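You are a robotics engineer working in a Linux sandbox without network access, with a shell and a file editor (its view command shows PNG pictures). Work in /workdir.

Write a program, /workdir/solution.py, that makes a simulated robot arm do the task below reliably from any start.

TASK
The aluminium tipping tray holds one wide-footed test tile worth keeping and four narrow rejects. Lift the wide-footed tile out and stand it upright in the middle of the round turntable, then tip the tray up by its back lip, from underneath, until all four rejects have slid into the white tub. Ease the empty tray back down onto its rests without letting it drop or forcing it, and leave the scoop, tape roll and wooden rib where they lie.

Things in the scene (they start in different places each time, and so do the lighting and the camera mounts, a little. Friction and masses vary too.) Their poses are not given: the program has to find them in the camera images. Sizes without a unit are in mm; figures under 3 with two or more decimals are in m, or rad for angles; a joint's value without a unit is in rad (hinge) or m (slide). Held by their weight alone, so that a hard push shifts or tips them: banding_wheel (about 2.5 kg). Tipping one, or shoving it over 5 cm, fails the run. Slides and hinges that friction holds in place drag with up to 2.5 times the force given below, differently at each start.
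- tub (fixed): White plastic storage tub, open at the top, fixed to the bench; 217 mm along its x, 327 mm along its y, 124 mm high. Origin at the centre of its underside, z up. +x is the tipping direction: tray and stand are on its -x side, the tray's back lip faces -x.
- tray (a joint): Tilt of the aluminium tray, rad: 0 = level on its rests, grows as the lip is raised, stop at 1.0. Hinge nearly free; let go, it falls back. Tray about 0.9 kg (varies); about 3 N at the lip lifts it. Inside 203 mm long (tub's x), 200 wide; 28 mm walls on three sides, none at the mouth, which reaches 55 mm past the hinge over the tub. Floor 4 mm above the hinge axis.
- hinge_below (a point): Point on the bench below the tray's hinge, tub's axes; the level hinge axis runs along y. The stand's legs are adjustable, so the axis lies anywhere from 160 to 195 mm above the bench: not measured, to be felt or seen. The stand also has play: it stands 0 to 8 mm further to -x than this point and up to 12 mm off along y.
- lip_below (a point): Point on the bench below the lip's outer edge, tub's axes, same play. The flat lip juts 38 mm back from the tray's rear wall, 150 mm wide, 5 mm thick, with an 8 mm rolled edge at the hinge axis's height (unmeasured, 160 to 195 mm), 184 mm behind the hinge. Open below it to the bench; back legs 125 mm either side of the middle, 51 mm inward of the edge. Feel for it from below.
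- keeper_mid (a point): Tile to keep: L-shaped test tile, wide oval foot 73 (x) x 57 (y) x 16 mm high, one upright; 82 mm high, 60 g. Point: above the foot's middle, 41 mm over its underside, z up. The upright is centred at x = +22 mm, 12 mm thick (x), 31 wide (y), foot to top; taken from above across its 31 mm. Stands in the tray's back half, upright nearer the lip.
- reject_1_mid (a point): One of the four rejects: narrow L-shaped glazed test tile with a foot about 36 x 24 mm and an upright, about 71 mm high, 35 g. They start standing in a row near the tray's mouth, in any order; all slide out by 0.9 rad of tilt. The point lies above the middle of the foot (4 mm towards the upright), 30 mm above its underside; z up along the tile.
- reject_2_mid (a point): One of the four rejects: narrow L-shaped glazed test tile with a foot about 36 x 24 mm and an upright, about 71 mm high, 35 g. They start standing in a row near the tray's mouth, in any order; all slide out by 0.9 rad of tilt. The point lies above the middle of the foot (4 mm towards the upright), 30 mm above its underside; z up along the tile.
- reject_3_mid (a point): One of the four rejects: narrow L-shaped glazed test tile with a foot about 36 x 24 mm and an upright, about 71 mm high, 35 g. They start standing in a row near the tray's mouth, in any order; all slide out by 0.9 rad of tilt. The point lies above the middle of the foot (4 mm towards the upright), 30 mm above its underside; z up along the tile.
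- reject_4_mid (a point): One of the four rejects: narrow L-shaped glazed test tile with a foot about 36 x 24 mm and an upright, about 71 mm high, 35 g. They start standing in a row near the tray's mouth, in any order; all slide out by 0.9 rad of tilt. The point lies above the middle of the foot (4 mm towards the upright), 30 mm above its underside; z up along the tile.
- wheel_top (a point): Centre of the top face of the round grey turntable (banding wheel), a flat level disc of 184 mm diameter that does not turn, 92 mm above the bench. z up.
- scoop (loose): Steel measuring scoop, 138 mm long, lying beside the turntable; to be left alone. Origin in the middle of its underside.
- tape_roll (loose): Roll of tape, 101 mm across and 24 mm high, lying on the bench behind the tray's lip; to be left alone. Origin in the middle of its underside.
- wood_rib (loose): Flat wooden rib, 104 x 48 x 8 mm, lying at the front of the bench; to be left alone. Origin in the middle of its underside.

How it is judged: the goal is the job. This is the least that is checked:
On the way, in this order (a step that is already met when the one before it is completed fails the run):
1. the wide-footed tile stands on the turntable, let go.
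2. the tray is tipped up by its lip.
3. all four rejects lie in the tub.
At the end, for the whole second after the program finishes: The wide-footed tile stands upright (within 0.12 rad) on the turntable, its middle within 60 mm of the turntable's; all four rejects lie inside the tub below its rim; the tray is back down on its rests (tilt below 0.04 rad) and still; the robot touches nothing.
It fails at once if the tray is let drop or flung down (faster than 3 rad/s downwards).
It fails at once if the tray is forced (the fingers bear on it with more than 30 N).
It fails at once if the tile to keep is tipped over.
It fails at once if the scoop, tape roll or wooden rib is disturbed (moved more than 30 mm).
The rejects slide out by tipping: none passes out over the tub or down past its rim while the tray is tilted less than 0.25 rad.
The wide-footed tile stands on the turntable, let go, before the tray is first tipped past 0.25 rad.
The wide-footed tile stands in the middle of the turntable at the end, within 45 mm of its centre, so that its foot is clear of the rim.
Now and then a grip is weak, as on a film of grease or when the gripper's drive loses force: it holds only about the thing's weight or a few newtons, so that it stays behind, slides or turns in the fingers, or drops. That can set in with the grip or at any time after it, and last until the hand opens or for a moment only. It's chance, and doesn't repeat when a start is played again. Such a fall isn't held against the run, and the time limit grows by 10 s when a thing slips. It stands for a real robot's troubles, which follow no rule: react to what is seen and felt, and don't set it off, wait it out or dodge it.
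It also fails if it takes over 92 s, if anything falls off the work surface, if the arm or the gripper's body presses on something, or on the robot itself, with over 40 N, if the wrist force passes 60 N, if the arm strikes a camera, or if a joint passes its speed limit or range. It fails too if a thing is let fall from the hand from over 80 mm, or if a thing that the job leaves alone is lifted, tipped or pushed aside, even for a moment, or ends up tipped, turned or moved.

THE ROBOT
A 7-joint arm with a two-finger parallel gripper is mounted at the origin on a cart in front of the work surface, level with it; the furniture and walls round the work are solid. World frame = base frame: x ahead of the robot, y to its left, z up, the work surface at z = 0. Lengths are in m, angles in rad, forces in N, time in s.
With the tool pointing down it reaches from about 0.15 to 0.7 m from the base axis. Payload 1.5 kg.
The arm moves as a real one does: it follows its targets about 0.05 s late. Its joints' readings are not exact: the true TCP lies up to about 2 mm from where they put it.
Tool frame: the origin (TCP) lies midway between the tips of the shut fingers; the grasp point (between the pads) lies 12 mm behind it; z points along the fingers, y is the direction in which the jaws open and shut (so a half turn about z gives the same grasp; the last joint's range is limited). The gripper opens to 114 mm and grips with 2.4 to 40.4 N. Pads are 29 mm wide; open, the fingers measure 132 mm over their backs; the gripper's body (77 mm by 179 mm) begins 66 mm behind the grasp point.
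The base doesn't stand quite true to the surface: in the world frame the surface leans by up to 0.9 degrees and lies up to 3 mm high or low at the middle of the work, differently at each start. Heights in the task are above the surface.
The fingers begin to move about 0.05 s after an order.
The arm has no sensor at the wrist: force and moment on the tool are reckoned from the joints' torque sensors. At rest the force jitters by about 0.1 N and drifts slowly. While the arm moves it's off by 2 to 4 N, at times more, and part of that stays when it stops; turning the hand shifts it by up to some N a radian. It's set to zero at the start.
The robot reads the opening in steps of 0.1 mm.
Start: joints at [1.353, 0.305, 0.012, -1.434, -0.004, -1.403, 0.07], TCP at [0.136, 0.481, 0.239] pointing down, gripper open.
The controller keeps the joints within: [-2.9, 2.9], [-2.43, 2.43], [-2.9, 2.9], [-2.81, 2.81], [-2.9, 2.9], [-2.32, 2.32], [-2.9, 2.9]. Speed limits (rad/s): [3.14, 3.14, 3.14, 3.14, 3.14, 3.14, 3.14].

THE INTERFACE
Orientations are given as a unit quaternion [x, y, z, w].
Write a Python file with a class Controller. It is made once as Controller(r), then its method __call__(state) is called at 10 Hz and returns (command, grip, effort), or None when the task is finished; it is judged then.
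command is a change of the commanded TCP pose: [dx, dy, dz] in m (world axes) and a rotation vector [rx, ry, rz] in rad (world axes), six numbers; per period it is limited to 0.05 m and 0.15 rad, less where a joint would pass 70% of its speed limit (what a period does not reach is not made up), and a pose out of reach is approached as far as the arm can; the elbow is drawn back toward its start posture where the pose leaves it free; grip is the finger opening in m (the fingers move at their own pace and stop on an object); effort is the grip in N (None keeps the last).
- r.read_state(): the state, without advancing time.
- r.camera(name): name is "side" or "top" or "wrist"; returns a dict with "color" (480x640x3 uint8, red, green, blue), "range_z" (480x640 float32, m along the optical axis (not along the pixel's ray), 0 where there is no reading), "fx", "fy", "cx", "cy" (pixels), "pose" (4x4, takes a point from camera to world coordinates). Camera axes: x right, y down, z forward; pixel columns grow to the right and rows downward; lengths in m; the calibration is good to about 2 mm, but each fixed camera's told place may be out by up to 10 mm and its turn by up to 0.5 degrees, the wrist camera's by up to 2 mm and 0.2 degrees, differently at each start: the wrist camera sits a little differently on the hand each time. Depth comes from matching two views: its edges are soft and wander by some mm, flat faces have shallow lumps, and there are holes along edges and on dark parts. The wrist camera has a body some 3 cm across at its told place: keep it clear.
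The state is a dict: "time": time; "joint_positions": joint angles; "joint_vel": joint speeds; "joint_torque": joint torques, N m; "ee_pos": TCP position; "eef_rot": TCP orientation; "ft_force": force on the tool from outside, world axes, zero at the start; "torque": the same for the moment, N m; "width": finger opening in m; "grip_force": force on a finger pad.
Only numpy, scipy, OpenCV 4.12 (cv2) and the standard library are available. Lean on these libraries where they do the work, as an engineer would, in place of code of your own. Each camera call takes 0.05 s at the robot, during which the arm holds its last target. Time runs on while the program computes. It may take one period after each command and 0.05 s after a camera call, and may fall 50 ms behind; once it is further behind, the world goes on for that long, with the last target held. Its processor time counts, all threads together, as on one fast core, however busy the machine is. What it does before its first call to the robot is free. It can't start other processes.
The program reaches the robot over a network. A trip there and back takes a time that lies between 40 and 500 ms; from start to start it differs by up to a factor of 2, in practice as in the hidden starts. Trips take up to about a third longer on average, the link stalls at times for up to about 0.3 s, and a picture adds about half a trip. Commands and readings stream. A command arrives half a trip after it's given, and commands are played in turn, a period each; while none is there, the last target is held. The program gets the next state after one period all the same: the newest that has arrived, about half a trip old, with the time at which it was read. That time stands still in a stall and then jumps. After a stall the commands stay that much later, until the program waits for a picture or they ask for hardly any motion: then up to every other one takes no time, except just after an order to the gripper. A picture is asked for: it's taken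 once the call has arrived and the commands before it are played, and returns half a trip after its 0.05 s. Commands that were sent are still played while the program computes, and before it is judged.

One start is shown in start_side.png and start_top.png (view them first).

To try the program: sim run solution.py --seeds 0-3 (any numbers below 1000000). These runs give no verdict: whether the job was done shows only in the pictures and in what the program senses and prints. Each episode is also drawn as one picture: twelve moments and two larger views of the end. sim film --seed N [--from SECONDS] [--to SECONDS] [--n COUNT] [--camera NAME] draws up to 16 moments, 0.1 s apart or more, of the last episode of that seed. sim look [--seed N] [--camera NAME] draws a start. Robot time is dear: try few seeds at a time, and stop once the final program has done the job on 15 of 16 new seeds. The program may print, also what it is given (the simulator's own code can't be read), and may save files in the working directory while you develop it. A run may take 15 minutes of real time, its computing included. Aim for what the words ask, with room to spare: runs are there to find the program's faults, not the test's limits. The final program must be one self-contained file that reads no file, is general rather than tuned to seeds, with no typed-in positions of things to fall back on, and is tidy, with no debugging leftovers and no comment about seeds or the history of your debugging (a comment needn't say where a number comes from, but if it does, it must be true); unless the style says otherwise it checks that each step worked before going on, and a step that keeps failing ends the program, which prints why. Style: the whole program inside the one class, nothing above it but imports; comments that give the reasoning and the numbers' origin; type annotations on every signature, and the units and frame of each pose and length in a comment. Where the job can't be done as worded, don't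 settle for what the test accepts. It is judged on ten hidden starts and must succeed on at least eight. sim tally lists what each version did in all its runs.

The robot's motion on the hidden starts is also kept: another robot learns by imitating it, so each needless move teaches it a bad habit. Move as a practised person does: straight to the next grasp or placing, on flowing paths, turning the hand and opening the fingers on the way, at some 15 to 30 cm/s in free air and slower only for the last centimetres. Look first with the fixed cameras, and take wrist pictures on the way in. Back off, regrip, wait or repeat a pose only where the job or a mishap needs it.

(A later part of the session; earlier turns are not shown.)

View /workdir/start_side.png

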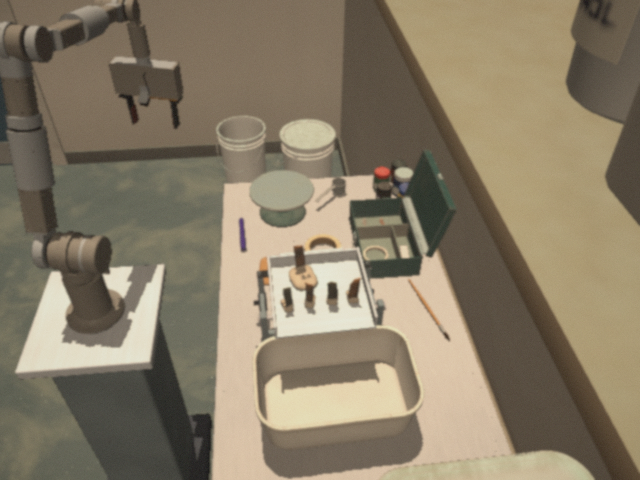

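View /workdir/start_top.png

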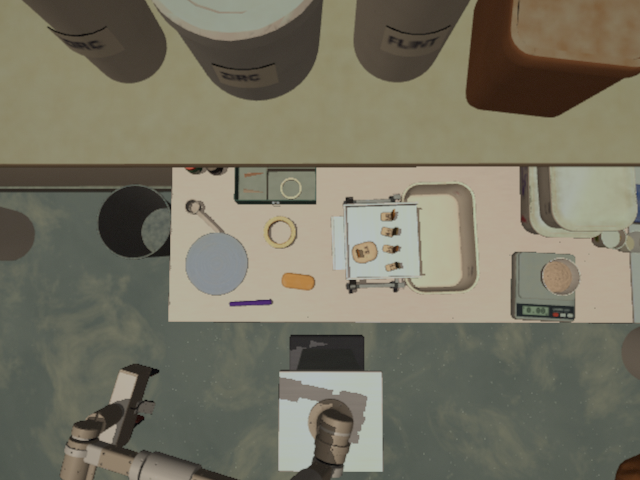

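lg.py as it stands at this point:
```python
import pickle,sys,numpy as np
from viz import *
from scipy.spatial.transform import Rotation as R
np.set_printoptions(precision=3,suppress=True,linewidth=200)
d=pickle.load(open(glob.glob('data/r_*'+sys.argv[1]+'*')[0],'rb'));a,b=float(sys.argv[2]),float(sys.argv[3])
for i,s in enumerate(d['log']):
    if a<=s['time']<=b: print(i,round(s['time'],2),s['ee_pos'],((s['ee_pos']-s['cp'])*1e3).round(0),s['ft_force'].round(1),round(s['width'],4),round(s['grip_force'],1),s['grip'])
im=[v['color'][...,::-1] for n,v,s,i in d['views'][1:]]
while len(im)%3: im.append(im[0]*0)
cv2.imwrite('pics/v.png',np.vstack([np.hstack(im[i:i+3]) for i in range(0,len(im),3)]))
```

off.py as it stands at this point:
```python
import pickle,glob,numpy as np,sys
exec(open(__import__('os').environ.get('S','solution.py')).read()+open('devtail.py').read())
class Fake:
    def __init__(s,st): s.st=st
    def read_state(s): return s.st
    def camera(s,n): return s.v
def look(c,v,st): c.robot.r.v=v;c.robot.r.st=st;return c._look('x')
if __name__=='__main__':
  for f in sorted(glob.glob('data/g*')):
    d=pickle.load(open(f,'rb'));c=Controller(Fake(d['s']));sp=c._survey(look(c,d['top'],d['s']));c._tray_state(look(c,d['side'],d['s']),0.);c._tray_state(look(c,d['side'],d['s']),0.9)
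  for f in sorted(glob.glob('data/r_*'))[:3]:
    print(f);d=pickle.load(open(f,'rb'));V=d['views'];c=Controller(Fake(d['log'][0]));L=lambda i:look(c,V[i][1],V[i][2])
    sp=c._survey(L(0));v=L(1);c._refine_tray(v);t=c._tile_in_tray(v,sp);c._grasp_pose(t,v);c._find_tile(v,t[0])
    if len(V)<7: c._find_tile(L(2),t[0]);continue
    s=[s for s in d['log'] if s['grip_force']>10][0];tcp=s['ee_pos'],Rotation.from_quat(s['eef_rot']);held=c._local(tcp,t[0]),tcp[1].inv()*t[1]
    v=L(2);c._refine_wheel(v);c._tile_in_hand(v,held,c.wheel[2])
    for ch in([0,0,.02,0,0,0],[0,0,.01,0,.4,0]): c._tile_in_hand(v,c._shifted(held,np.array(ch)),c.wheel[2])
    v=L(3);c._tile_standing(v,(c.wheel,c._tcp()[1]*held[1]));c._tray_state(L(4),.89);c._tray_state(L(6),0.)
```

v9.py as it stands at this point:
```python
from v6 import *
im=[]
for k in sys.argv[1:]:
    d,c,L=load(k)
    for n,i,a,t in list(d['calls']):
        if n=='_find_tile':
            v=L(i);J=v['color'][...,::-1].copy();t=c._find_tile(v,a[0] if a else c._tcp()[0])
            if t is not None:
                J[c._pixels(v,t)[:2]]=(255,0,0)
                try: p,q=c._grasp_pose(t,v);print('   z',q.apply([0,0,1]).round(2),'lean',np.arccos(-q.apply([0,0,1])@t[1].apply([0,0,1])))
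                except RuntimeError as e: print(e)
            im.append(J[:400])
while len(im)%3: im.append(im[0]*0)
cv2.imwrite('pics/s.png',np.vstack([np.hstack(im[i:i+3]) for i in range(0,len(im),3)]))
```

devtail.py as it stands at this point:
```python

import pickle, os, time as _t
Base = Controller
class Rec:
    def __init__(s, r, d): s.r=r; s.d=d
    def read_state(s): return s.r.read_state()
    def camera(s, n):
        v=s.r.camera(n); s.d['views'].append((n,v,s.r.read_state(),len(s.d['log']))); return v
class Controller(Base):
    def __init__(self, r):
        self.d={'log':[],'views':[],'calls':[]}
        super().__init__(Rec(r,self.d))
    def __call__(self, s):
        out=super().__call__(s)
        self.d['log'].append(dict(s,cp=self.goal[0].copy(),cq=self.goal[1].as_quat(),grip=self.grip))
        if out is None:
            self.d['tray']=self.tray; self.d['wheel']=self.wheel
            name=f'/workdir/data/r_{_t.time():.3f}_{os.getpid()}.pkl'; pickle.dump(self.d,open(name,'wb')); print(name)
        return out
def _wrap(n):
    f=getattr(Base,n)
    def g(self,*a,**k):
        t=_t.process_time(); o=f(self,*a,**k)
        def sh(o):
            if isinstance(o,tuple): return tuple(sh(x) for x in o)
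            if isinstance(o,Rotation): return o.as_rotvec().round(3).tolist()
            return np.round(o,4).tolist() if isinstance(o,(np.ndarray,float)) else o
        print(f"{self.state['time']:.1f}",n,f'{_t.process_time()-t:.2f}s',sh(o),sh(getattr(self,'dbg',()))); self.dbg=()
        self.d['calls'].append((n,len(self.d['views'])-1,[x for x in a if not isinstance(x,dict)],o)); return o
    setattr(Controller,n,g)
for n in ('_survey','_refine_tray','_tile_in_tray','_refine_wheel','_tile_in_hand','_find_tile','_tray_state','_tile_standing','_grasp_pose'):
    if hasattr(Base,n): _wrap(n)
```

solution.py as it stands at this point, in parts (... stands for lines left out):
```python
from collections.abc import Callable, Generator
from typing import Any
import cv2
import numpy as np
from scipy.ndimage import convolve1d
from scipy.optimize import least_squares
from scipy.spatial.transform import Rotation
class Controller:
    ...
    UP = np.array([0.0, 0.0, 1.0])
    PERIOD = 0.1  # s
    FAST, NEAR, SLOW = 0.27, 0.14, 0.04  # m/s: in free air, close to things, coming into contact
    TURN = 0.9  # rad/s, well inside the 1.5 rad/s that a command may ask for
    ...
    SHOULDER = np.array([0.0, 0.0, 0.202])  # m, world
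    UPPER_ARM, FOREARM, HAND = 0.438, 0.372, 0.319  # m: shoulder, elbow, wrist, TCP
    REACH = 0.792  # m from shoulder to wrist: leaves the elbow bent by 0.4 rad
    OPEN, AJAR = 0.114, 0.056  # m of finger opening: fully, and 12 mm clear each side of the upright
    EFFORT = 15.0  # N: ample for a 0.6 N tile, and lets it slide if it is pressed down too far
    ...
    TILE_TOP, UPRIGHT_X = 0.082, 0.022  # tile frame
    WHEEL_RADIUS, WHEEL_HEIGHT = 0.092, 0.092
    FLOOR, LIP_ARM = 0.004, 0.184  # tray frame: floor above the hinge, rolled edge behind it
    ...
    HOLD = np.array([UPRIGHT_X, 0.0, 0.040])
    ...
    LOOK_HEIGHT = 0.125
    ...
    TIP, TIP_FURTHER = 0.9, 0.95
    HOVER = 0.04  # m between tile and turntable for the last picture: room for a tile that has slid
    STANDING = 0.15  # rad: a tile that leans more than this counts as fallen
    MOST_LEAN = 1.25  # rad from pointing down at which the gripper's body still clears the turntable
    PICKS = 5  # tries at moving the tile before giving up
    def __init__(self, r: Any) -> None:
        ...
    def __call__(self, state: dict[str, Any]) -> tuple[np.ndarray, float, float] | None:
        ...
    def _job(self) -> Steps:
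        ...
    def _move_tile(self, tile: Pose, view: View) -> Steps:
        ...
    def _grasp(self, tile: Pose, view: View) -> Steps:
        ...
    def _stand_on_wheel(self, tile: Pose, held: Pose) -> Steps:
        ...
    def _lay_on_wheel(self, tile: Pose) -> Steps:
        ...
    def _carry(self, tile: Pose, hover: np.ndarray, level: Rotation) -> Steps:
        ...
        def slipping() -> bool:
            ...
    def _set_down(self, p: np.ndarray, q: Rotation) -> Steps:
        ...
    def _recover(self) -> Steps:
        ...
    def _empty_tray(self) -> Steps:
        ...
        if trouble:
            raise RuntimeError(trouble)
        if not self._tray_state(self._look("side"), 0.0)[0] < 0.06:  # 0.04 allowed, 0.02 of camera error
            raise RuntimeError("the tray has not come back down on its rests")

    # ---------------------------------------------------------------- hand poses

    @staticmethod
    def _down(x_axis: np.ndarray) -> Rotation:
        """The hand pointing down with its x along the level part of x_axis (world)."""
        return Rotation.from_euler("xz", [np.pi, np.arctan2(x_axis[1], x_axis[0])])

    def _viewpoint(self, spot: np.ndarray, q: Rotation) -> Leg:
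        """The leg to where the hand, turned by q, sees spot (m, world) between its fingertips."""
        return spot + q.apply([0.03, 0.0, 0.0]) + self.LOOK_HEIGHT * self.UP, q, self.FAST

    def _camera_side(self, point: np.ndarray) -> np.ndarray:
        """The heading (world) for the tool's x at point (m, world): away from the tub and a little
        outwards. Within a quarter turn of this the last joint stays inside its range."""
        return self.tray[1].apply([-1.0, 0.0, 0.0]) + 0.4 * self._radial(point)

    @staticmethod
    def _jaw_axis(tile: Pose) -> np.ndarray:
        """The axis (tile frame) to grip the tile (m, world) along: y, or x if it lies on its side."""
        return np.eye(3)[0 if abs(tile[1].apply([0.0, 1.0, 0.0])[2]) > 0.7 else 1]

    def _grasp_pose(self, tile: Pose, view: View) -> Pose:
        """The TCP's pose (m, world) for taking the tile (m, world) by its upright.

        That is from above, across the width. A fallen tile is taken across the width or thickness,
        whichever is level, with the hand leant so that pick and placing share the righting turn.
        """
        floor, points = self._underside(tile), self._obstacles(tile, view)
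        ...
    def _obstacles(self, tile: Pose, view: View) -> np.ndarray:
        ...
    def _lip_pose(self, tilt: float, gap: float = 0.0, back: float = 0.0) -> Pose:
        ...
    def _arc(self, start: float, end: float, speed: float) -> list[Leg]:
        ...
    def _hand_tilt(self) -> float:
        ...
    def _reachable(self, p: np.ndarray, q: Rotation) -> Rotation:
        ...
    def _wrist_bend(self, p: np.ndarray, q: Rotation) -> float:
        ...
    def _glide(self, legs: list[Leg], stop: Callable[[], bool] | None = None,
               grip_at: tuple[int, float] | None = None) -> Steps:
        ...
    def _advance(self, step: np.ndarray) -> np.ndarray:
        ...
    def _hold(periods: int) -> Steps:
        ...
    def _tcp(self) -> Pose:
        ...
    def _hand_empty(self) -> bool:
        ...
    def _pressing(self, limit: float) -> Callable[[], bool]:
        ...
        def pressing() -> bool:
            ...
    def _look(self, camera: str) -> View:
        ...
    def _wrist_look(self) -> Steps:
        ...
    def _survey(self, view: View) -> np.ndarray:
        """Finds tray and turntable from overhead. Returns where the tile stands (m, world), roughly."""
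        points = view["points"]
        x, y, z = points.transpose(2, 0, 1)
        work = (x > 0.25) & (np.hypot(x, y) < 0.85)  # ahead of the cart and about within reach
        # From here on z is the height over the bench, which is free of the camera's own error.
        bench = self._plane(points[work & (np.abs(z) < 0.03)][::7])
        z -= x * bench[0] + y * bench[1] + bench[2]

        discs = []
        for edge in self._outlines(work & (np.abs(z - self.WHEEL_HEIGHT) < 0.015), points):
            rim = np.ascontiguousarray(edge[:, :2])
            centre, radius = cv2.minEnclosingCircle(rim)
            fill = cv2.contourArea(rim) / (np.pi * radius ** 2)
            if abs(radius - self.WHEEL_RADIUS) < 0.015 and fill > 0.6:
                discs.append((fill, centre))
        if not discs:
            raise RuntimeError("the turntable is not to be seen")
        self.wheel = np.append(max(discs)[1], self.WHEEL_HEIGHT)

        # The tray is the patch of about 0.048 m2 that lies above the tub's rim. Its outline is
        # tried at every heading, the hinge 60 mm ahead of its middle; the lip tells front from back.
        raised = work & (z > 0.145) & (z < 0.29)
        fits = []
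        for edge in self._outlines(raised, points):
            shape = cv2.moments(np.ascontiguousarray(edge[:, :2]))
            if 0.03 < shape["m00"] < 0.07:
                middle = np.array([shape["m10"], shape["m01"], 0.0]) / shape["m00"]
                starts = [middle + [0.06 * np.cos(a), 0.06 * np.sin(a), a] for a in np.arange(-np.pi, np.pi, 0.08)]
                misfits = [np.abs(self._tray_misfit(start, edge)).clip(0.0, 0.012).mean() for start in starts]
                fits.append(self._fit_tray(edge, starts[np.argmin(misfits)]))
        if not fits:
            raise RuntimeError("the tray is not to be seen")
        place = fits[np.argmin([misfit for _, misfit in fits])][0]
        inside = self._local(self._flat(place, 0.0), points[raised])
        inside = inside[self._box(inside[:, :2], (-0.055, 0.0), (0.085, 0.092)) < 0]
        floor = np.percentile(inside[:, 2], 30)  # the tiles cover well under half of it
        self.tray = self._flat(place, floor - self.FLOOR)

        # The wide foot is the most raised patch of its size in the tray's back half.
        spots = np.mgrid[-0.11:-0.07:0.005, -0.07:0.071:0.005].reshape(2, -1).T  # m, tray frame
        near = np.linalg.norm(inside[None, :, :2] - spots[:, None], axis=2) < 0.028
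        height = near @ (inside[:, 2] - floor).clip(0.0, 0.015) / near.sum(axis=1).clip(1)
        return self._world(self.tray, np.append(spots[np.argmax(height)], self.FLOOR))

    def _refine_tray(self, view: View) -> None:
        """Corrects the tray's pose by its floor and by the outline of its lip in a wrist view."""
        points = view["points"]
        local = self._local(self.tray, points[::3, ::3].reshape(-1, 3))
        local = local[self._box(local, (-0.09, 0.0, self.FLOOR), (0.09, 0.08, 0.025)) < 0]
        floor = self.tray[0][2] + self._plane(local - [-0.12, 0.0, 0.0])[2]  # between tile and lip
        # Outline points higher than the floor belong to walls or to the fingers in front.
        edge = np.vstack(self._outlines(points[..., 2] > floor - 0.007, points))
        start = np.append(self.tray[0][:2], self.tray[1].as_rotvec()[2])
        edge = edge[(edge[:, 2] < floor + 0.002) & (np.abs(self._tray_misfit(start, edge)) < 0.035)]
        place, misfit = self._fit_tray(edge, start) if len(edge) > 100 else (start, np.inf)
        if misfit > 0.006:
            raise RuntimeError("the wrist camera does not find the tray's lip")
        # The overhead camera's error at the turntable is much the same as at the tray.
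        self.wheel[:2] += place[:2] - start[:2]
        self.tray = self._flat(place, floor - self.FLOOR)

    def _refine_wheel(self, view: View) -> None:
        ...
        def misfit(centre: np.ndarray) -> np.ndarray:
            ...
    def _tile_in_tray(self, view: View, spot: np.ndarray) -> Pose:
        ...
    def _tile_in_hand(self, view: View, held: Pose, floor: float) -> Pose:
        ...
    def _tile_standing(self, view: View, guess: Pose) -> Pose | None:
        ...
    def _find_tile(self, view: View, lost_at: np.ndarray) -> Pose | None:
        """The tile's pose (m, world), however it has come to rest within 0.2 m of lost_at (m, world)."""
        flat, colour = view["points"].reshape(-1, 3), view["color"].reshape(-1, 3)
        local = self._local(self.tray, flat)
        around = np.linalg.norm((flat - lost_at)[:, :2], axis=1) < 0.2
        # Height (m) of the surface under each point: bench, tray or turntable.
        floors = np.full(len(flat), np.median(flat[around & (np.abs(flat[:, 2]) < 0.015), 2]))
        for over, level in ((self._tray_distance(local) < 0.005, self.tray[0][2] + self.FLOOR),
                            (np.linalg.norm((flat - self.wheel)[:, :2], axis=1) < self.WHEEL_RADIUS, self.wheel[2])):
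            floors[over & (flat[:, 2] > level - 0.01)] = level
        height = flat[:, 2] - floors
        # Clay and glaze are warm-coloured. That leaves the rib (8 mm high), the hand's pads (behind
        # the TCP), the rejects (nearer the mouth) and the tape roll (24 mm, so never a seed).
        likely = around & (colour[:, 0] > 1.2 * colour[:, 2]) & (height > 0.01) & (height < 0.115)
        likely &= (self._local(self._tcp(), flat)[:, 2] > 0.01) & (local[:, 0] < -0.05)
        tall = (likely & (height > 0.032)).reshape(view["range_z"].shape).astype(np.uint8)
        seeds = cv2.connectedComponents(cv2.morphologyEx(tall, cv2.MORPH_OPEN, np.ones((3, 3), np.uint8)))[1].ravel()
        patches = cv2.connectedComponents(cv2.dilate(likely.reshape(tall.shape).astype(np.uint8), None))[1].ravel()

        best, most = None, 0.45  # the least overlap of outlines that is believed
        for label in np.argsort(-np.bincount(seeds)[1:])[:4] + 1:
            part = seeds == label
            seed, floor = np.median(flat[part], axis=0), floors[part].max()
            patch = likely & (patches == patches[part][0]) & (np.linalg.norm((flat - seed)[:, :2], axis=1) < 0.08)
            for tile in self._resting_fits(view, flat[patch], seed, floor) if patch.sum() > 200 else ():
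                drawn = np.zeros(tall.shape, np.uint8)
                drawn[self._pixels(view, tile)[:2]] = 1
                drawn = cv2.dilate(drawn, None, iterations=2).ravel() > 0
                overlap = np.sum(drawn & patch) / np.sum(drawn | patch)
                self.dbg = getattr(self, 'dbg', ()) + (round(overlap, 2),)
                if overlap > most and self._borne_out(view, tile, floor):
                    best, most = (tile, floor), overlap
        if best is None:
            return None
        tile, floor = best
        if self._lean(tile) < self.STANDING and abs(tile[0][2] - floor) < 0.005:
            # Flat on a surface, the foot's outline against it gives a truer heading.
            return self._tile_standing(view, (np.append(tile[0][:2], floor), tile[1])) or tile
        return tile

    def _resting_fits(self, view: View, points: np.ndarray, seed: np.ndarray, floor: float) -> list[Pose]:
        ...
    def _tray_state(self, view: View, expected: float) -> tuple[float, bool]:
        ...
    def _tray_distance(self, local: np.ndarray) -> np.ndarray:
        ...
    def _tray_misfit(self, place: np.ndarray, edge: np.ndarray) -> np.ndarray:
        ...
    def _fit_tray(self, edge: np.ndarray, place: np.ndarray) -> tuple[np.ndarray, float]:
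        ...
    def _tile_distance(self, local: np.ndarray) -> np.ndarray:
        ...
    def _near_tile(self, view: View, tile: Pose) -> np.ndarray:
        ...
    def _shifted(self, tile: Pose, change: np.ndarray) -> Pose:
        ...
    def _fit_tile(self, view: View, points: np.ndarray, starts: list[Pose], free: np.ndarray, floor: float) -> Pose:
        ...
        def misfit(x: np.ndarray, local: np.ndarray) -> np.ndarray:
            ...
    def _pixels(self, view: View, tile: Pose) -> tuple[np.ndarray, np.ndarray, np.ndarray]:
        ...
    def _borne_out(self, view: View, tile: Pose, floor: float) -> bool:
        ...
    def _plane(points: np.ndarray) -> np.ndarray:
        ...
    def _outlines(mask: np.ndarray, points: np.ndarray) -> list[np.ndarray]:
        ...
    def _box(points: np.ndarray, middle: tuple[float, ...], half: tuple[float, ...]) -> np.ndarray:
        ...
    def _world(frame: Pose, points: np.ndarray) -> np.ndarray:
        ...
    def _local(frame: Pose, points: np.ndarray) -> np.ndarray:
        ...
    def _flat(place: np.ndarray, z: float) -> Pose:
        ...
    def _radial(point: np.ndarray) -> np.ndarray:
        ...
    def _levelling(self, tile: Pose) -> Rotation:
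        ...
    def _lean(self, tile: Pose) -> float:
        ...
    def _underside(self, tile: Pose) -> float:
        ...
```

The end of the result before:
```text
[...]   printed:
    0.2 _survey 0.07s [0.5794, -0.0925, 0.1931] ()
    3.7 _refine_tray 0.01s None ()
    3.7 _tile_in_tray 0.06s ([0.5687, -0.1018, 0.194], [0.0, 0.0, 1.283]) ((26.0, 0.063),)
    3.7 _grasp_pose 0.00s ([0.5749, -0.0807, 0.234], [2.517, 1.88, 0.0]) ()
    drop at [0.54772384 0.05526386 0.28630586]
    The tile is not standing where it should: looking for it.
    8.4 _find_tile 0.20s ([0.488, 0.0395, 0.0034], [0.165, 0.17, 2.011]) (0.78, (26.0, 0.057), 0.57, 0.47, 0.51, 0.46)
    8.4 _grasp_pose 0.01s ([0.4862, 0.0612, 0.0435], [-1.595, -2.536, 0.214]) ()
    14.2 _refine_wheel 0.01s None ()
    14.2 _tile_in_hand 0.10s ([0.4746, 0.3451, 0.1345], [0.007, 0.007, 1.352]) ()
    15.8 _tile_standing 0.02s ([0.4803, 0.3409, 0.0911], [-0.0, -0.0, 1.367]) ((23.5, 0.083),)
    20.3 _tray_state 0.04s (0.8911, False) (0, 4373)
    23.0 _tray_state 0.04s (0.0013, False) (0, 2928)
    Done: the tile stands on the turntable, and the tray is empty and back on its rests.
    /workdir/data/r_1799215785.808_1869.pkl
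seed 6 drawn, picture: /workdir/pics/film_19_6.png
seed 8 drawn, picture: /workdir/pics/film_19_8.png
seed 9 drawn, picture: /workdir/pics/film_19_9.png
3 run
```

```bash
cd /workdir; python3 lg.py 796.819 9 29 | awk 'NR%3==0' | cut -c1-100; python3 -c "
import cv2;i=cv2.imread('pics/v.png');cv2.imwrite('pics/v.png',i[:960])"
```

View /workdir/pics/v.png

View /workdir/pics/film_19_8.png

```text
75 9.22 [0.479 0.247 0.298] [17. 11. 14.] [ 1.6  0.6 -0.1] 0.0709 0.0 0.056
78 9.5 [0.463 0.233 0.287] [18. 11. 14.] [ 1.5  1.6 -0.5] 0.0561 0.0 0.056
81 9.81 [0.447 0.219 0.276] [19. 11. 15.] [2.4 1.5 0.1] 0.056 0.0 0.056
84 10.12 [0.429 0.205 0.265] [13.  7. 24.] [ 3.3  1.1 -0.4] 0.056 0.0 0.056
87 10.41 [0.418 0.195 0.244] [ 3. -2. 55.] [3.2 2.  0.6] 0.056 0.0 0.056
90 10.72 [0.417 0.194 0.193] [ 2. -3. 58.] [ 3.7 -0.1 -1. ] 0.056 0.0 0.056
93 11.02 [0.418 0.194 0.139] [ 3. -3. 58.] [4.7 1.5 1.1] 0.056 0.0 0.056
96 11.31 [0.417 0.194 0.104] [ 2. -3. 66.] [ 3.1  1.2 -0.2] 0.056 0.0 0.056
99 11.62 [0.418 0.195 0.059] [ 2. -2. 36.] [ 4.9  2.  -0.1] 0.056 0.0 0.0
102 11.92 [0.417 0.195 0.028] [ 2. -2.  5.] [ 3.4  1.  -0. ] 0.0419 0.0 0.0
105 12.21 [0.418 0.196 0.025] [ 3. -1.  2.] [5.7 3.3 0.8] 0.0091 0.3 0.0
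108 12.52 [0.417 0.195 0.025] [  2.  -2. -16.] [5.4 1.4 3.4] 0.0081 15.0 0.0
111 12.82 [0.413 0.193 0.026] [ -2.  -4. -65.] [3.3 1.8 0.4] 0.008 15.0 0.0
114 13.1 [0.414 0.193 0.064] [ -2.  -5. -76.] [ 3.8  2.1 -2.1] 0.008 15.0 0.0
117 13.41 [0.414 0.193 0.116] [-11. -27. -40.] [ 3.7  1.8 -1.4] 0.008 15.0 0.0
120 13.72 [0.419 0.199 0.155] [-20. -53.  -2.] [ 1.5  0.8 -0.4] 0.008 15.0 0.0
123 14.02 [0.432 0.233 0.158] [-21. -52.   1.] [ 2.8  1.  -0.1] 0.008 15.0 0.0
126 14.31 [0.445 0.264 0.158] [-21. -53.   1.] [ 2.2  2.2 -1.6] 0.008 15.0 0.0
129 14.62 [0.459 0.297 0.158] [-16. -40.   1.] [ 2.1 -0.3 -0.7] 0.008 15.0 0.0
132 14.91 [0.471 0.328 0.157] [ -4. -10.   5.] [ 0.5  1.  -2.4] 0.008 15.0 0.0
135 15.22 [0.474 0.334 0.157] [-1. -4. 33.] [-0.3  0.9 -0.3] 0.008 15.0 0.0
138 15.51 [0.477 0.336 0.139] [ 1. -2. 23.] [-0.2  1.9 -0.2] 0.008 15.0 0.0
141 15.82 [0.476 0.336 0.119] [ 1. -3.  3.] [0.9 1.4 0.6] 0.008 15.0 0.056
144 16.12 [0.476 0.336 0.117] [ 1. -2. -3.] [ 0.9  0.3 -0.7] 0.0118 0.0 0.056
147 16.4 [0.476 0.336 0.116] [  1.  -2. -42.] [-0.2  0.7 -0.3] 0.0426 0.0 0.056
150 16.71 [0.475 0.335 0.136] [  0.   3. -95.] [ 1.3  1.1 -0.9] 0.056 0.0 0.114
153 17.02 [0.475 0.332 0.197] [  1.   5. -99.] [ 1.3  0.8 -0.2] 0.0701 0.0 0.114
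156 17.31 [0.475 0.326 0.272] [  1.   3. -35.] [ 0.2  0.6 -0.4] 0.1029 0.0 0.114
159 18.58 [0.475 0.323 0.306] [12. 44.  0.] [ 1.5  1.9 -1.2] 0.114 0.0 0.114
162 18.88 [0.465 0.277 0.303] [17. 60. -1.] [ 1.3  1.1 -0.7] 0.114 0.0 0.114
165 19.18 [0.451 0.211 0.304] [ 4. -2.  1.] [0.4 0.4 0.6] 0.114 0.0 0.056
168 20.43 [0.446 0.207 0.304] [ -7. -35.  13.] [-0.6  1.2  0.4] 0.1044 0.0 0.056
171 20.73 [0.453 0.243 0.292] [-10. -46.  19.] [-1.1  0.3  0.6] 0.0709 0.0 0.056
174 21.02 [0.463 0.289 0.273] [ -8. -43.  22.] [ 0.6  2.7 -0.4] 0.0561 0.0 0.056
177 21.32 [0.472 0.331 0.25 ] [-1. -7. 46.] [2.2 2.5 3. ] 0.056 0.0 0.056
180 21.63 [0.473 0.339 0.204] [-0.  0. 49.] [0.1 3.1 2.3] 0.056 0.0 0.056
183 21.92 [0.473 0.337 0.155] [ 0. -2. 37.] [0.4 0.6 2.5] 0.056 0.0 0.0
186 22.23 [0.473 0.335 0.118] [ 1. -3.  4.] [-0.3  3.2  1.8] 0.0481 0.0 0.0
189 22.53 [0.473 0.335 0.115] [ 0. -3.  1.] [1.8 3.5 0.9] 0.0148 0.1 0.0
192 22.82 [0.473 0.335 0.115] [ -0.  -3. -16.] [1.  1.9 2.9] 0.008 15.0 0.0
195 23.12 [0.472 0.336 0.126] [ -2.  -2. -44.] [ 1.3  3.1 -1.1] 0.008 15.0 0.0
198 23.43 [0.473 0.338 0.171] [-4.  0. -3.] [0.7 1.2 2.7] 0.008 15.0 0.0
201 23.73 [0.477 0.337 0.176] [-3. -0.  3.] [-0.2  1.5 -0.3] 0.008 15.0 0.0
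204 24.02 [0.481 0.334 0.176] [-3. -2.  4.] [0.5 0.6 0.8] 0.008 15.0 0.0
207 24.31 [0.485 0.332 0.176] [-2. -4.  5.] [ 0.5  1.  -1.3] 0.008 15.0 0.0
210 24.63 [0.487 0.33  0.174] [-4. -5.  4.] [-0.9  1.4 -2.3] 0.008 15.0 0.0
213 24.92 [0.491 0.328 0.173] [-4. -6.  3.] [ 1.1  1.4 -2.3] 0.008 15.0 0.0
216 25.23 [0.497 0.325 0.174] [ 0. -9.  5.] [ 0.7  1.9 -2.3] 0.008 15.0 0.0
219 25.85 [0.497 0.33  0.171] [-2.  2.  3.] [ 0.2  1.  -4. ] 0.008 15.0 0.0
222 26.06 [0.497 0.332 0.169] [-3. -4. 30.] [-0.2  0.4 -2.3] 0.008 15.0 0.0
225 26.45 [0.498 0.337 0.146] [-2.  1. 16.] [-0.2  0.8 -2.7] 0.008 15.0 0.0
228 26.74 [0.497 0.341 0.129] [-2.  4. -0.] [-0.5  1.6 -2.3] 0.008 15.0 0.056
231 27.49 [0.496 0.341 0.126] [-0.  0. -7.] [ 1.3  1.6 -3. ] 0.0555 0.0 0.056
234 27.79 [0.496 0.339 0.134] [  0.  -0. -49.] [ 0.7  2.4 -4.9] 0.056 0.0 0.056
237 28.09 [0.497 0.337 0.184] [  2.  21. -12.] [ 1.3  1.7 -4.8] 0.0552 0.0 0.0
240 28.38 [0.494 0.313 0.194] [ 1. 29.  2.] [-0.2  1.5 -2.1] 0.0251 0.0 0.0
243 28.69 [0.49  0.281 0.189] [-2. 30.  1.] [ 0.3  1.2 -2.3] 0.0005 0.0 0.0
246 28.98 [0.486 0.257 0.188] [-4. 38.  4.] [ 1.6  1.3 -2.5] 0.0005 0.0 0.0
```

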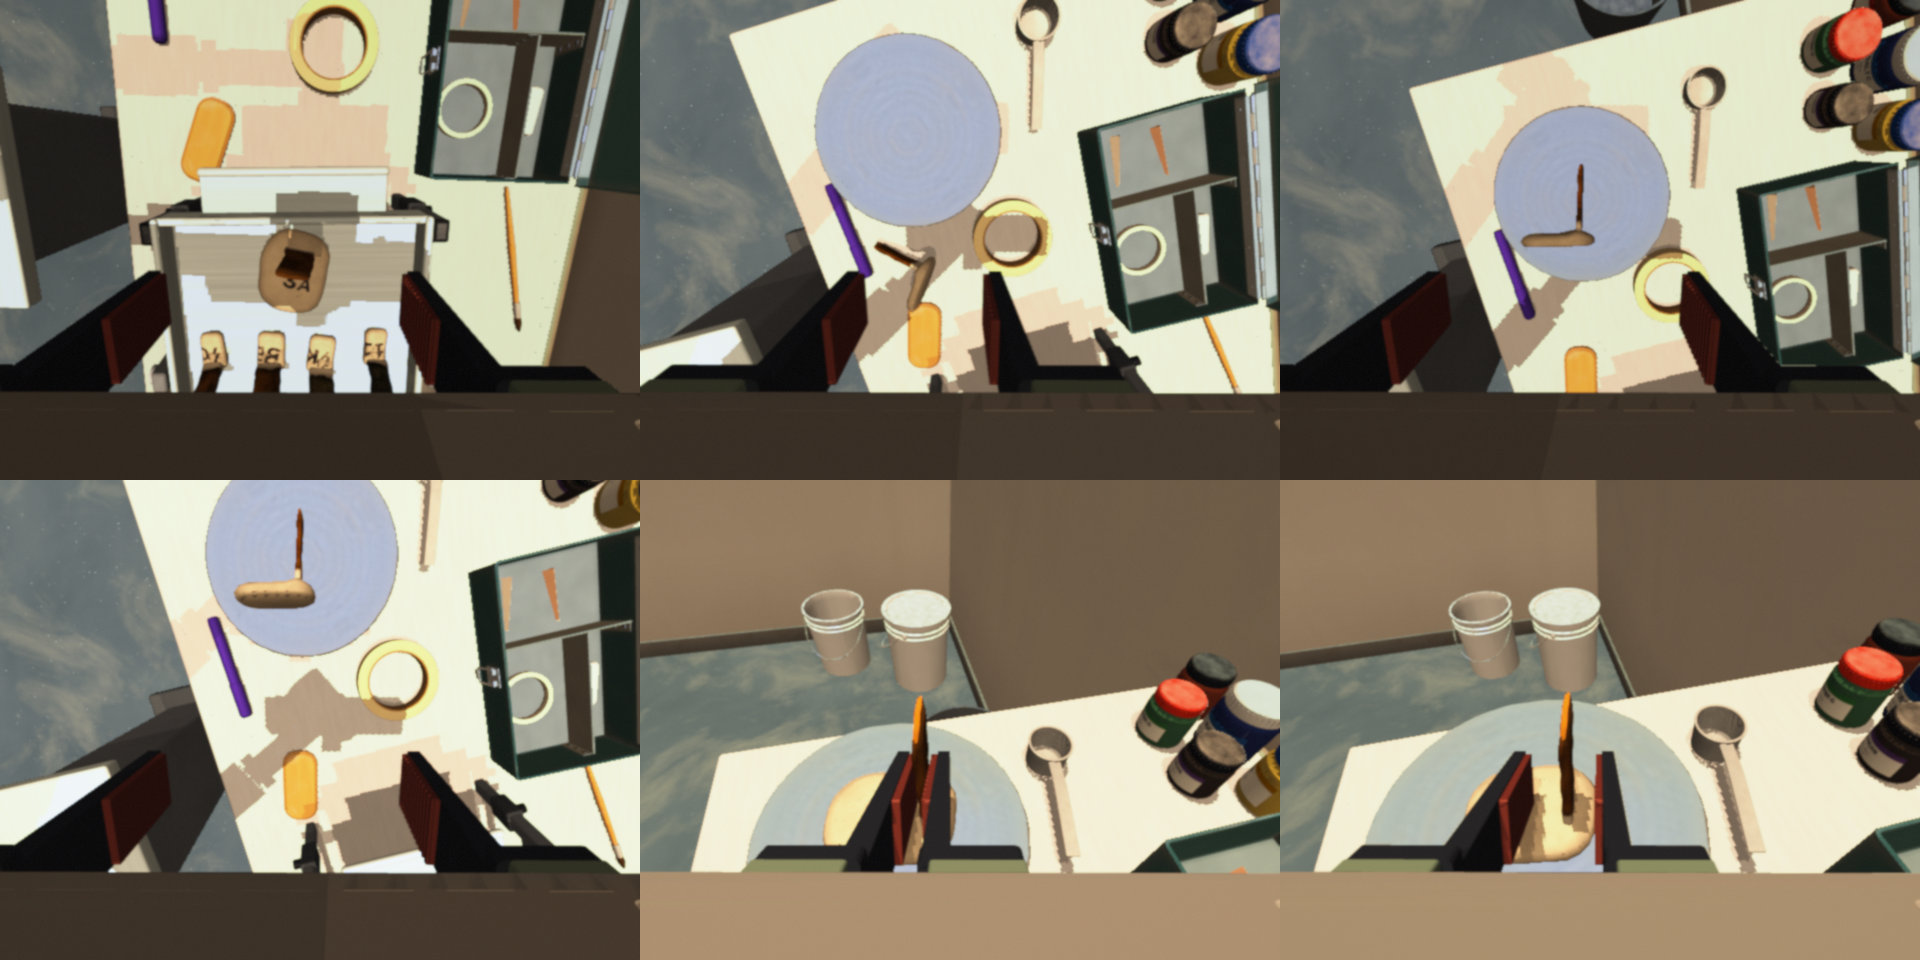

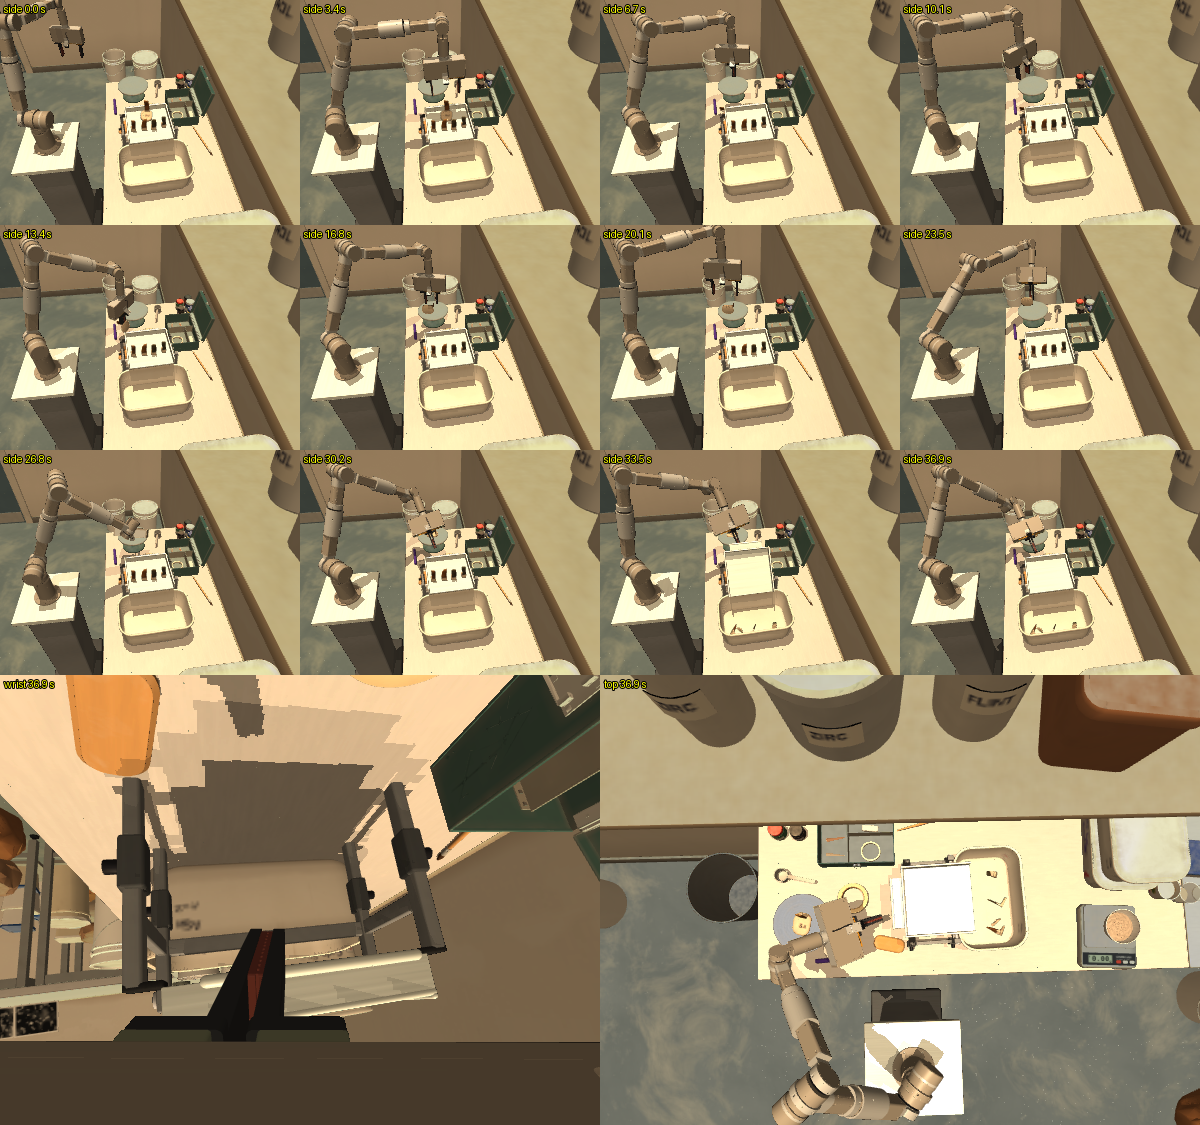

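```bash
cd /workdir; sed 's/^        best, most = None, 0.45/        cv2.imwrite("pics\/l%d.png"%int(self.state["time"]), np.hstack([view["color"][...,::-1],np.dstack([likely.reshape(tall.shape)*255,tall*255,tall*0]).astype(np.uint8),__import__("viz").hm(np.nan_to_num(height).reshape(tall.shape),0,.07)])[:400])\n&/' solution.py > /tmp/s.py; S=/tmp/s.py python3 v9.py 796.819 781.943| cut -c1-200; python3 -c "
import cv2,numpy as np
cv2.imwrite('pics/s.png',np.vstack([cv2.imread(f'pics/l{i}.png') for i in (17,8,10)]))"
```

View /workdir/pics/s.png

```text
7.9 _find_tile 1.28s ([0.434, 0.1561, 0.0311], [-1.622, -0.828, 0.677]) (0.48, (12.3, 0.587), 0.46, (9.0, 0.053), 0.33, 0.33, 0.67, (17.9, 0.046), 0.31, 0.17, 0.25, 0.2, 0.25, 0.22, 0.17, 0.23, 0.45, 
7.9 _grasp_pose 0.05s ([0.4152, 0.1969, 0.0232], [-0.96, -2.961, -0.014]) ()
   z [-0.02  0.02 -1.  ] lean 1.8
17.8 _find_tile 1.06s None (0.39, 0.25, 0.23, 0.34, 0.4, 0.4, 0.16, 0.28, 0.33, 0.25, 0.4, 0.16, 0.23, 0.23, 0.21)
19.4 _find_tile 1.28s ([0.4443, 0.3037, 0.1223], [-1.765, 0.156, -0.128]) (0.19, 0.32, 0.29, 0.55, (15.8, 0.22), 0.73, (19.2, 0.105), 0.5, 0.18, 0.18, 0.44, 0.31, 0.45, 0.28, 0.24, 0.38, 0.63, 0.48, 0
19.4 _grasp_pose 0.00s ([0.4729, 0.3384, 0.1143], [1.944, 1.627, -0.788]) ()
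   z [-0.12 -0.69 -0.72] lean 0.9999999999999998
8.5 _find_tile 0.97s None (0.39, 0.38, 0.19, 0.27, 0.34, 0.39, 0.32, 0.22, 0.36, 0.37)
10.1 _tile_standing 0.01s ([0.5169, -0.0048, 0.0061], [0.0, -0.0, 1.683]) (0.56, (26.5, 0.083), 0.51, 0.37, 0.36, 0.38, (21.6, 0.073))
10.1 _find_tile 0.79s ([0.5169, -0.0048, 0.0061], [0.0, -0.0, 1.683]) ()
10.1 _grasp_pose 0.04s ([0.5145, 0.0171, 0.0461], [1.935, 2.165, -0.292]) ()
   z [ 0.03 -0.29 -0.96] lean 0.29999999999999977
```

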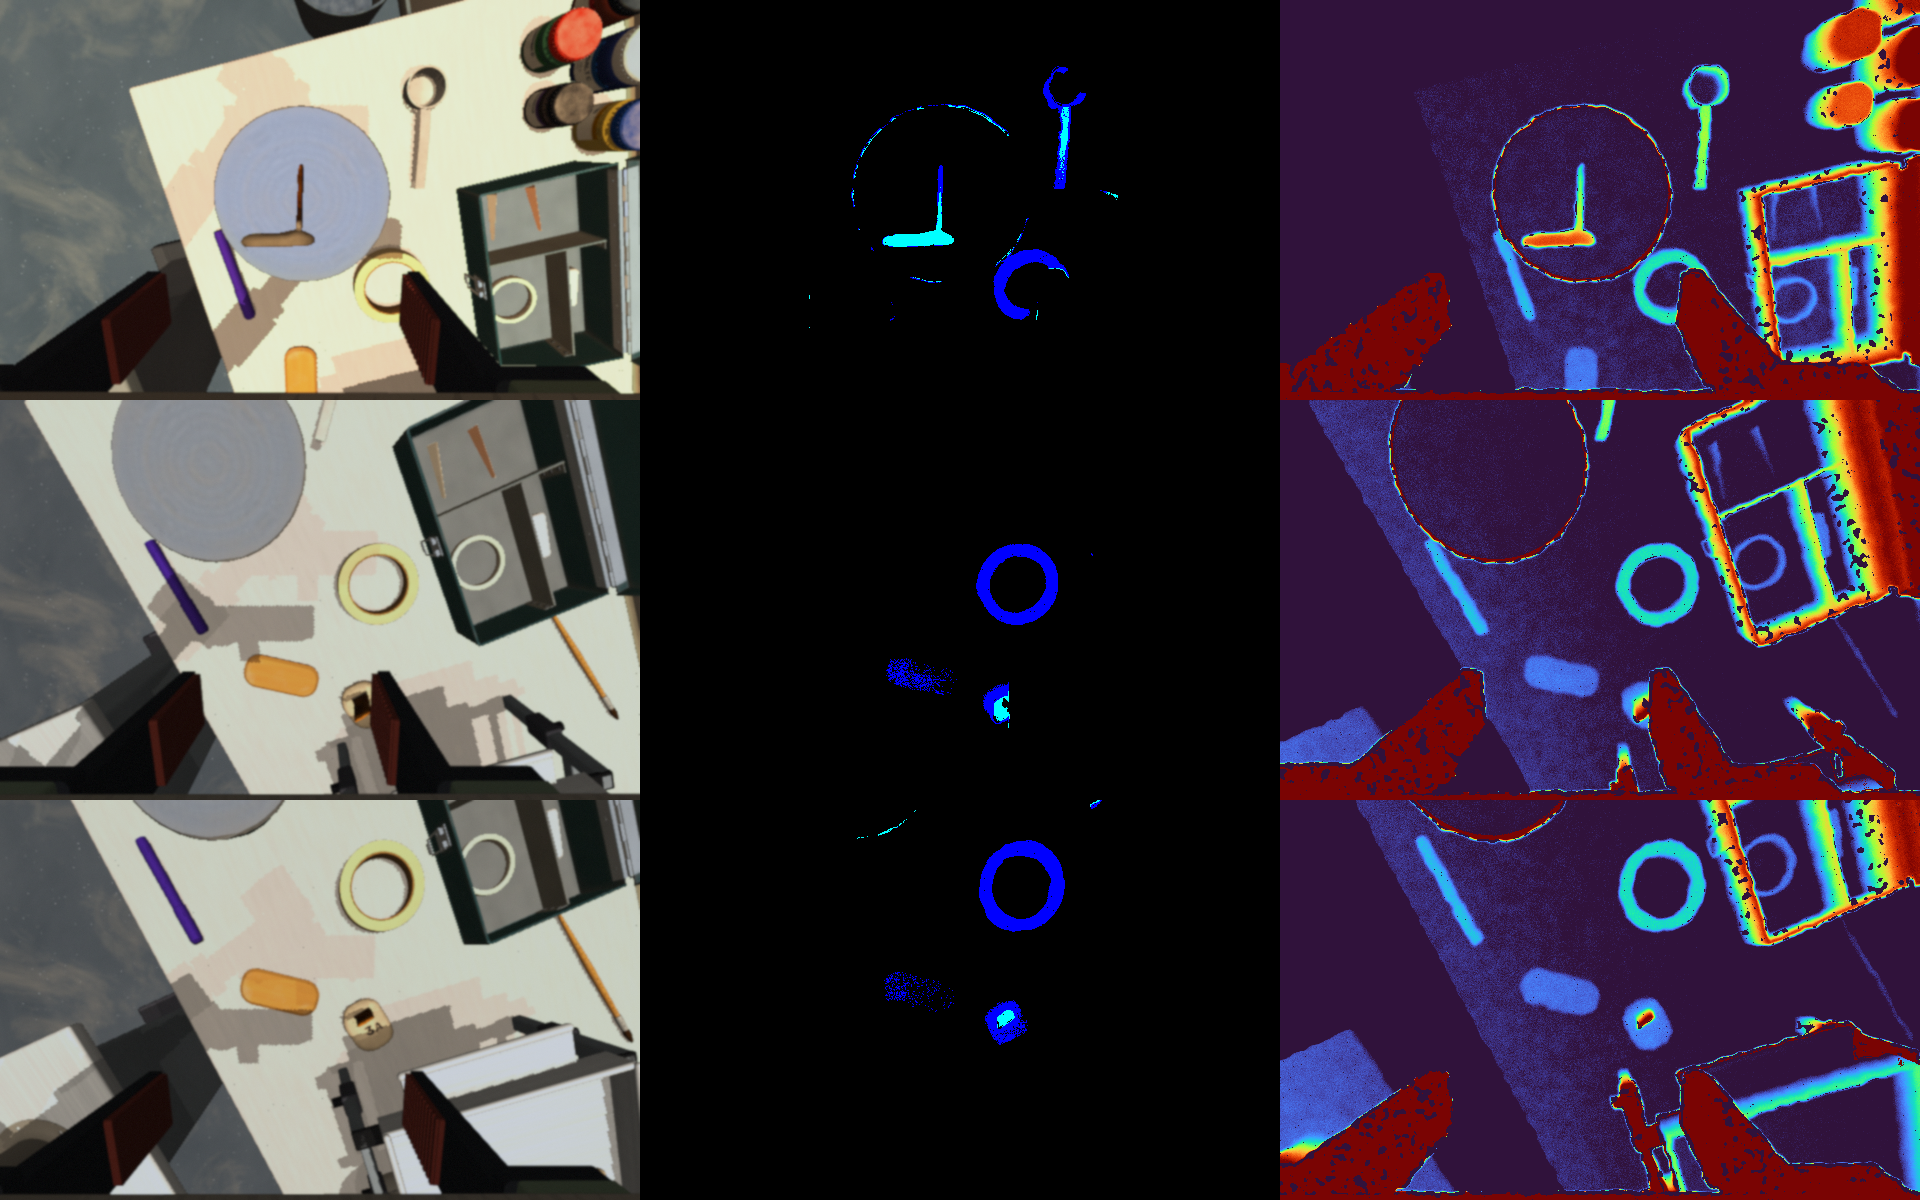

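```bash
cd /workdir; python3 - <<'E'
exec(open('ed.py').read())
rep('''        floors = np.full(len(flat), np.median(flat[around & (np.abs(flat[:, 2]) < 0.015), 2]))
''','''        bench = self._plane(flat[around & (np.abs(flat[:, 2]) < 0.015)][::7])
        floors = flat[:, :2] @ bench[:2] + bench[2]
''')
between("        patches = cv2.conn","        if best is None:",'''        patches = cv2.connectedComponents(self._grown(likely.reshape(tall.shape)).astype(np.uint8))[1].ravel()

        best, most = None, 0.65  # the least match of outlines that is believed
        for label in np.argsort(-np.bincount(seeds)[1:])[:4] + 1:
            part = seeds == label
            seed, floor = np.median(flat[part], axis=0), np.median(floors[part])
            patch = likely & (patches == patches[part][0]) & (np.linalg.norm((flat - seed)[:, :2], axis=1) < 0.08)
            points, patch = flat[patch], patch.reshape(tall.shape)
            for tile in self._resting_fits(view, points, seed, floor) if len(points) > 200 else ():
                # Depth hardly shows the thin upright edge on, so the outlines must match too.
                drawn = np.zeros_like(patch)
                drawn[self._pixels(view, tile)[:2]] = True
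                match = self._grown(drawn)[patch].mean() * self._grown(patch)[drawn].mean()
                self.dbg = getattr(self, 'dbg', ()) + (round(match, 2),)
                if match > most and self._borne_out(view, tile, floor):
                    best, most = (tile, floor), match
''')
rep('''    @staticmethod
    def _outlines(''','''    @staticmethod
    def _grown(mask: np.ndarray) -> np.ndarray:
        """A picture's mask, grown by 3 pixels."""
        return cv2.dilate(mask.astype(np.uint8), None, iterations=3) > 0

    @staticmethod
    def _outlines(''')
rep('''        self.wheel[:2] += place[:2] - start[:2]
''','''        self.wheel[:2] += place[:2] - start[:2]
        bench = self._plane(coarse[np.abs(coarse[:, 2]) < 0.015][::3])
        self.wheel[2] = bench @ np.append(self.wheel[:2], 1.0) + self.WHEEL_HEIGHT
''')
rep('''        points = view["points"]
        local = self._local(self.tray, points[::3, ::3].reshape(-1, 3))
''','''        points, coarse = view["points"], view["points"][::3, ::3].reshape(-1, 3)
        local = self._local(self.tray, coarse)
''')
rep('''"""Corrects the tray's pose by its floor and by the outline of its lip in a wrist view."""''','''"""Corrects the tray's pose by its floor and lip in a wrist view, and the turntable's with it."""''')
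save()
E
sed -i "s/^for n in ('_survey'/_o=Base._refine_wheel\ndef _rw(self,v):\n    w=self.wheel.copy();_o(self,v);self.dbg=(self.wheel-w,)\nBase._refine_wheel=_rw\n&/" devtail.py
sed -i "s/^        print(f\"{self.state/        if n=='_tile_standing' or n=='_find_tile': keep=getattr(self,'dbg',())\n&/" devtail.py
python3 v9.py 796.819 781.943 785.808 613.435 612.839 335.698 335.228| cut -c1-260; python3 off.py | grep -E "wheel|standing|find"| cut -c1-250
```

```text
7.9 _find_tile 1.02s ([0.4339, 0.1563, 0.0318], [-1.621, -0.831, 0.68]) (0.76, (13.2, 0.572), 0.71, (8.9, 0.066), 0.52, 0.42, 0.97, (17.9, 0.052), 0.44, 0.3, 0.32, 0.48, 0.31)
7.9 _grasp_pose 0.05s ([0.4149, 0.197, 0.0239], [-0.955, -2.963, -0.014]) ()
   z [-0.02  0.02 -1.  ] lean 1.7999999999999998
17.8 _find_tile 0.87s None (0.47, 0.43, 0.39, 0.44, 0.66, (12.7, 0.234), 0.44, 0.22, 0.41, 0.46, 0.29)
19.4 _find_tile 1.21s ([0.4443, 0.3037, 0.1223], [-1.765, 0.156, -0.128]) (0.2, 0.48, 0.33, 0.61, 0.93, (19.2, 0.105), 0.52, 0.36, 0.27, 0.5, 0.37, 0.55, 0.33, 0.21, 0.51, 0.82, 0.92, 0.31, 0.21, 0.51, 0.2)
19.4 _grasp_pose 0.00s ([0.4729, 0.3384, 0.1143], [1.944, 1.627, -0.788]) ()
   z [-0.12 -0.69 -0.72] lean 0.9999999999999999
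8.5 _find_tile 0.91s ([0.5086, 0.0233, 0.0429], [1.302, 1.305, -1.144]) (0.67, (13.7, 0.016), 0.76, (8.2, 0.199), 0.29, 0.34, 0.72, 0.68, 0.65, 0.36, 0.64, 0.7)
there is no room for the hand where the tile has come to rest
10.1 _tile_standing 0.01s ([0.5167, -0.0044, 0.0054], [-0.0, 0.0, 1.641]) (0.9, (27.0, 0.092), 0.78, 0.61, 0.53, 0.53, (23.5, 0.068))
10.1 _find_tile 0.79s ([0.5167, -0.0044, 0.0054], [-0.0, 0.0, 1.641]) ()
10.1 _grasp_pose 0.04s ([0.5151, 0.0176, 0.0454], [1.982, 2.127, -0.3]) ()
   z [ 0.02 -0.29 -0.96] lean 0.299999999999999
8.4 _find_tile 0.73s ([0.4891, 0.0394, 0.0033], [0.161, 0.115, 2.249]) (0.98, (25.4, 0.063), 0.79, 0.53, 0.68, 0.6)
8.4 _grasp_pose 0.01s ([0.4816, 0.0576, 0.0445], [-1.291, -2.718, 0.139]) ()
   z [-0.16 -0.03 -0.99] lean 1.4901161193847656e-08
8.6 _find_tile 0.73s ([0.4822, 0.1482, 0.0367], [1.769, 0.072, 0.059]) (0.75, (16.6, 0.406), 0.67, (13.0, 0.036), 0.56, 0.99, (22.2, 0.107), 0.7)
8.6 _grasp_pose 0.04s ([0.5073, 0.1109, 0.0288], [2.115, 2.293, -0.032]) ()
   z [ 0.   -0.03 -1.  ] lean 1.8000000000000003
13.4 _find_tile 0.75s ([0.4808, 0.1475, 0.0362], [1.768, 0.085, 0.069]) (0.66, (13.6, 0.511), 0.53, 0.5, 0.96, (17.3, 0.142), 0.58)
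13.4 _grasp_pose 0.04s ([0.5065, 0.1105, 0.0283], [2.098, 2.309, -0.031]) ()
   z [ 0.   -0.03 -1.  ] lean 1.8000000000000005
8.8 _find_tile 1.16s ([0.4801, 0.1844, 0.0332], [-1.713, -0.519, 0.424]) (0.52, 0.54, 0.42, 0.63, 0.83, (12.7, 0.006), 0.29, 0.38, 0.45, 0.32, 0.37, 0.22, 0.27, 0.08, 0.25, 0.18, 0.26, 0.25, 0.08, 0.23, 0.18)
there is no room for the hand where the tile has come to rest
8.5 _find_tile 0.71s ([0.5148, 0.2005, 0.0368], [1.41, -1.268, -1.037]) (0.67, (14.7, 0.351), 0.45, 0.46, 0.97, (16.5, 0.07), 0.49)
8.5 _grasp_pose 0.01s ([0.4781, 0.1745, 0.0289], [-2.871, -0.152, -1.164]) ()
   z [ 0.69  0.07 -0.72] lean 0.9999999999999997
9.2 _find_tile 0.88s None (0.52, 0.55, 0.38, 0.38, 0.38, 0.28, 0.29, 0.27, 0.3, 0.34)
4.0 _tile_standing 0.02s ([0.6629, -0.1307, 0.1888], [-0.0, 0.0, 0.898]) (0.97, (26.8, 0.073), 0.65, 0.5, 0.55, 0.55, (24.6, 0.065))
4.0 _find_tile 0.74s ([0.6629, -0.1307, 0.1888], [-0.0, 0.0, 0.898]) ()
8.0 _tile_standing 0.04s ([0.6623, -0.1319, 0.1888], [-0.0, -0.0, 1.042]) (0.81, (22.3, 0.091), 0.85, (10.1, 0.279), 0.54, 0.48, 0.37, (22.1, 0.068))
8.0 _find_tile 0.76s ([0.6623, -0.1319, 0.1888], [-0.0, -0.0, 1.042]) ()
3.3 _tile_standing 0.02s ([0.4803, -0.0374, 0.193], [0.0, -0.0, 1.69]) (0.97, (26.3, 0.057), 0.7, 0.52, 0.65, 0.59, 0.28, 0.05, 0.05, 0.03, 0.01, 0.37, 0.03, 0.09, 0.16, 0.06, (25.3, 0.058))
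3.3 _find_tile 0.93s ([0.4803, -0.0374, 0.193], [0.0, -0.0, 1.69]) ()
7.9 _refine_wheel 0.01s None ([0.0068, 0.0027, -0.0001],)
9.5 _tile_standing 0.03s ([0.4745, 0.3384, 0.0932], [-0.0, -0.0, 1.695]) ((22.3, 0.062),)
3.7 _tile_standing 0.02s ([0.6056, -0.1156, 0.1677], [0.0, -0.0, 1.047]) (0.97, (25.9, 0.07), 0.69, 0.51, 0.47, 0.56, (25.3, 0.046))
3.7 _find_tile 0.76s ([0.6056, -0.1156, 0.1677], [0.0, -0.0, 1.047]) ()
8.4 _refine_wheel 0.01s None ([-0.0118, -0.0037, 0.0001],)
9.9 _tile_standing 0.03s ([0.4744, 0.3404, 0.0939], [0.0, -0.0, 1.069]) ((22.2, 0.08),)
```

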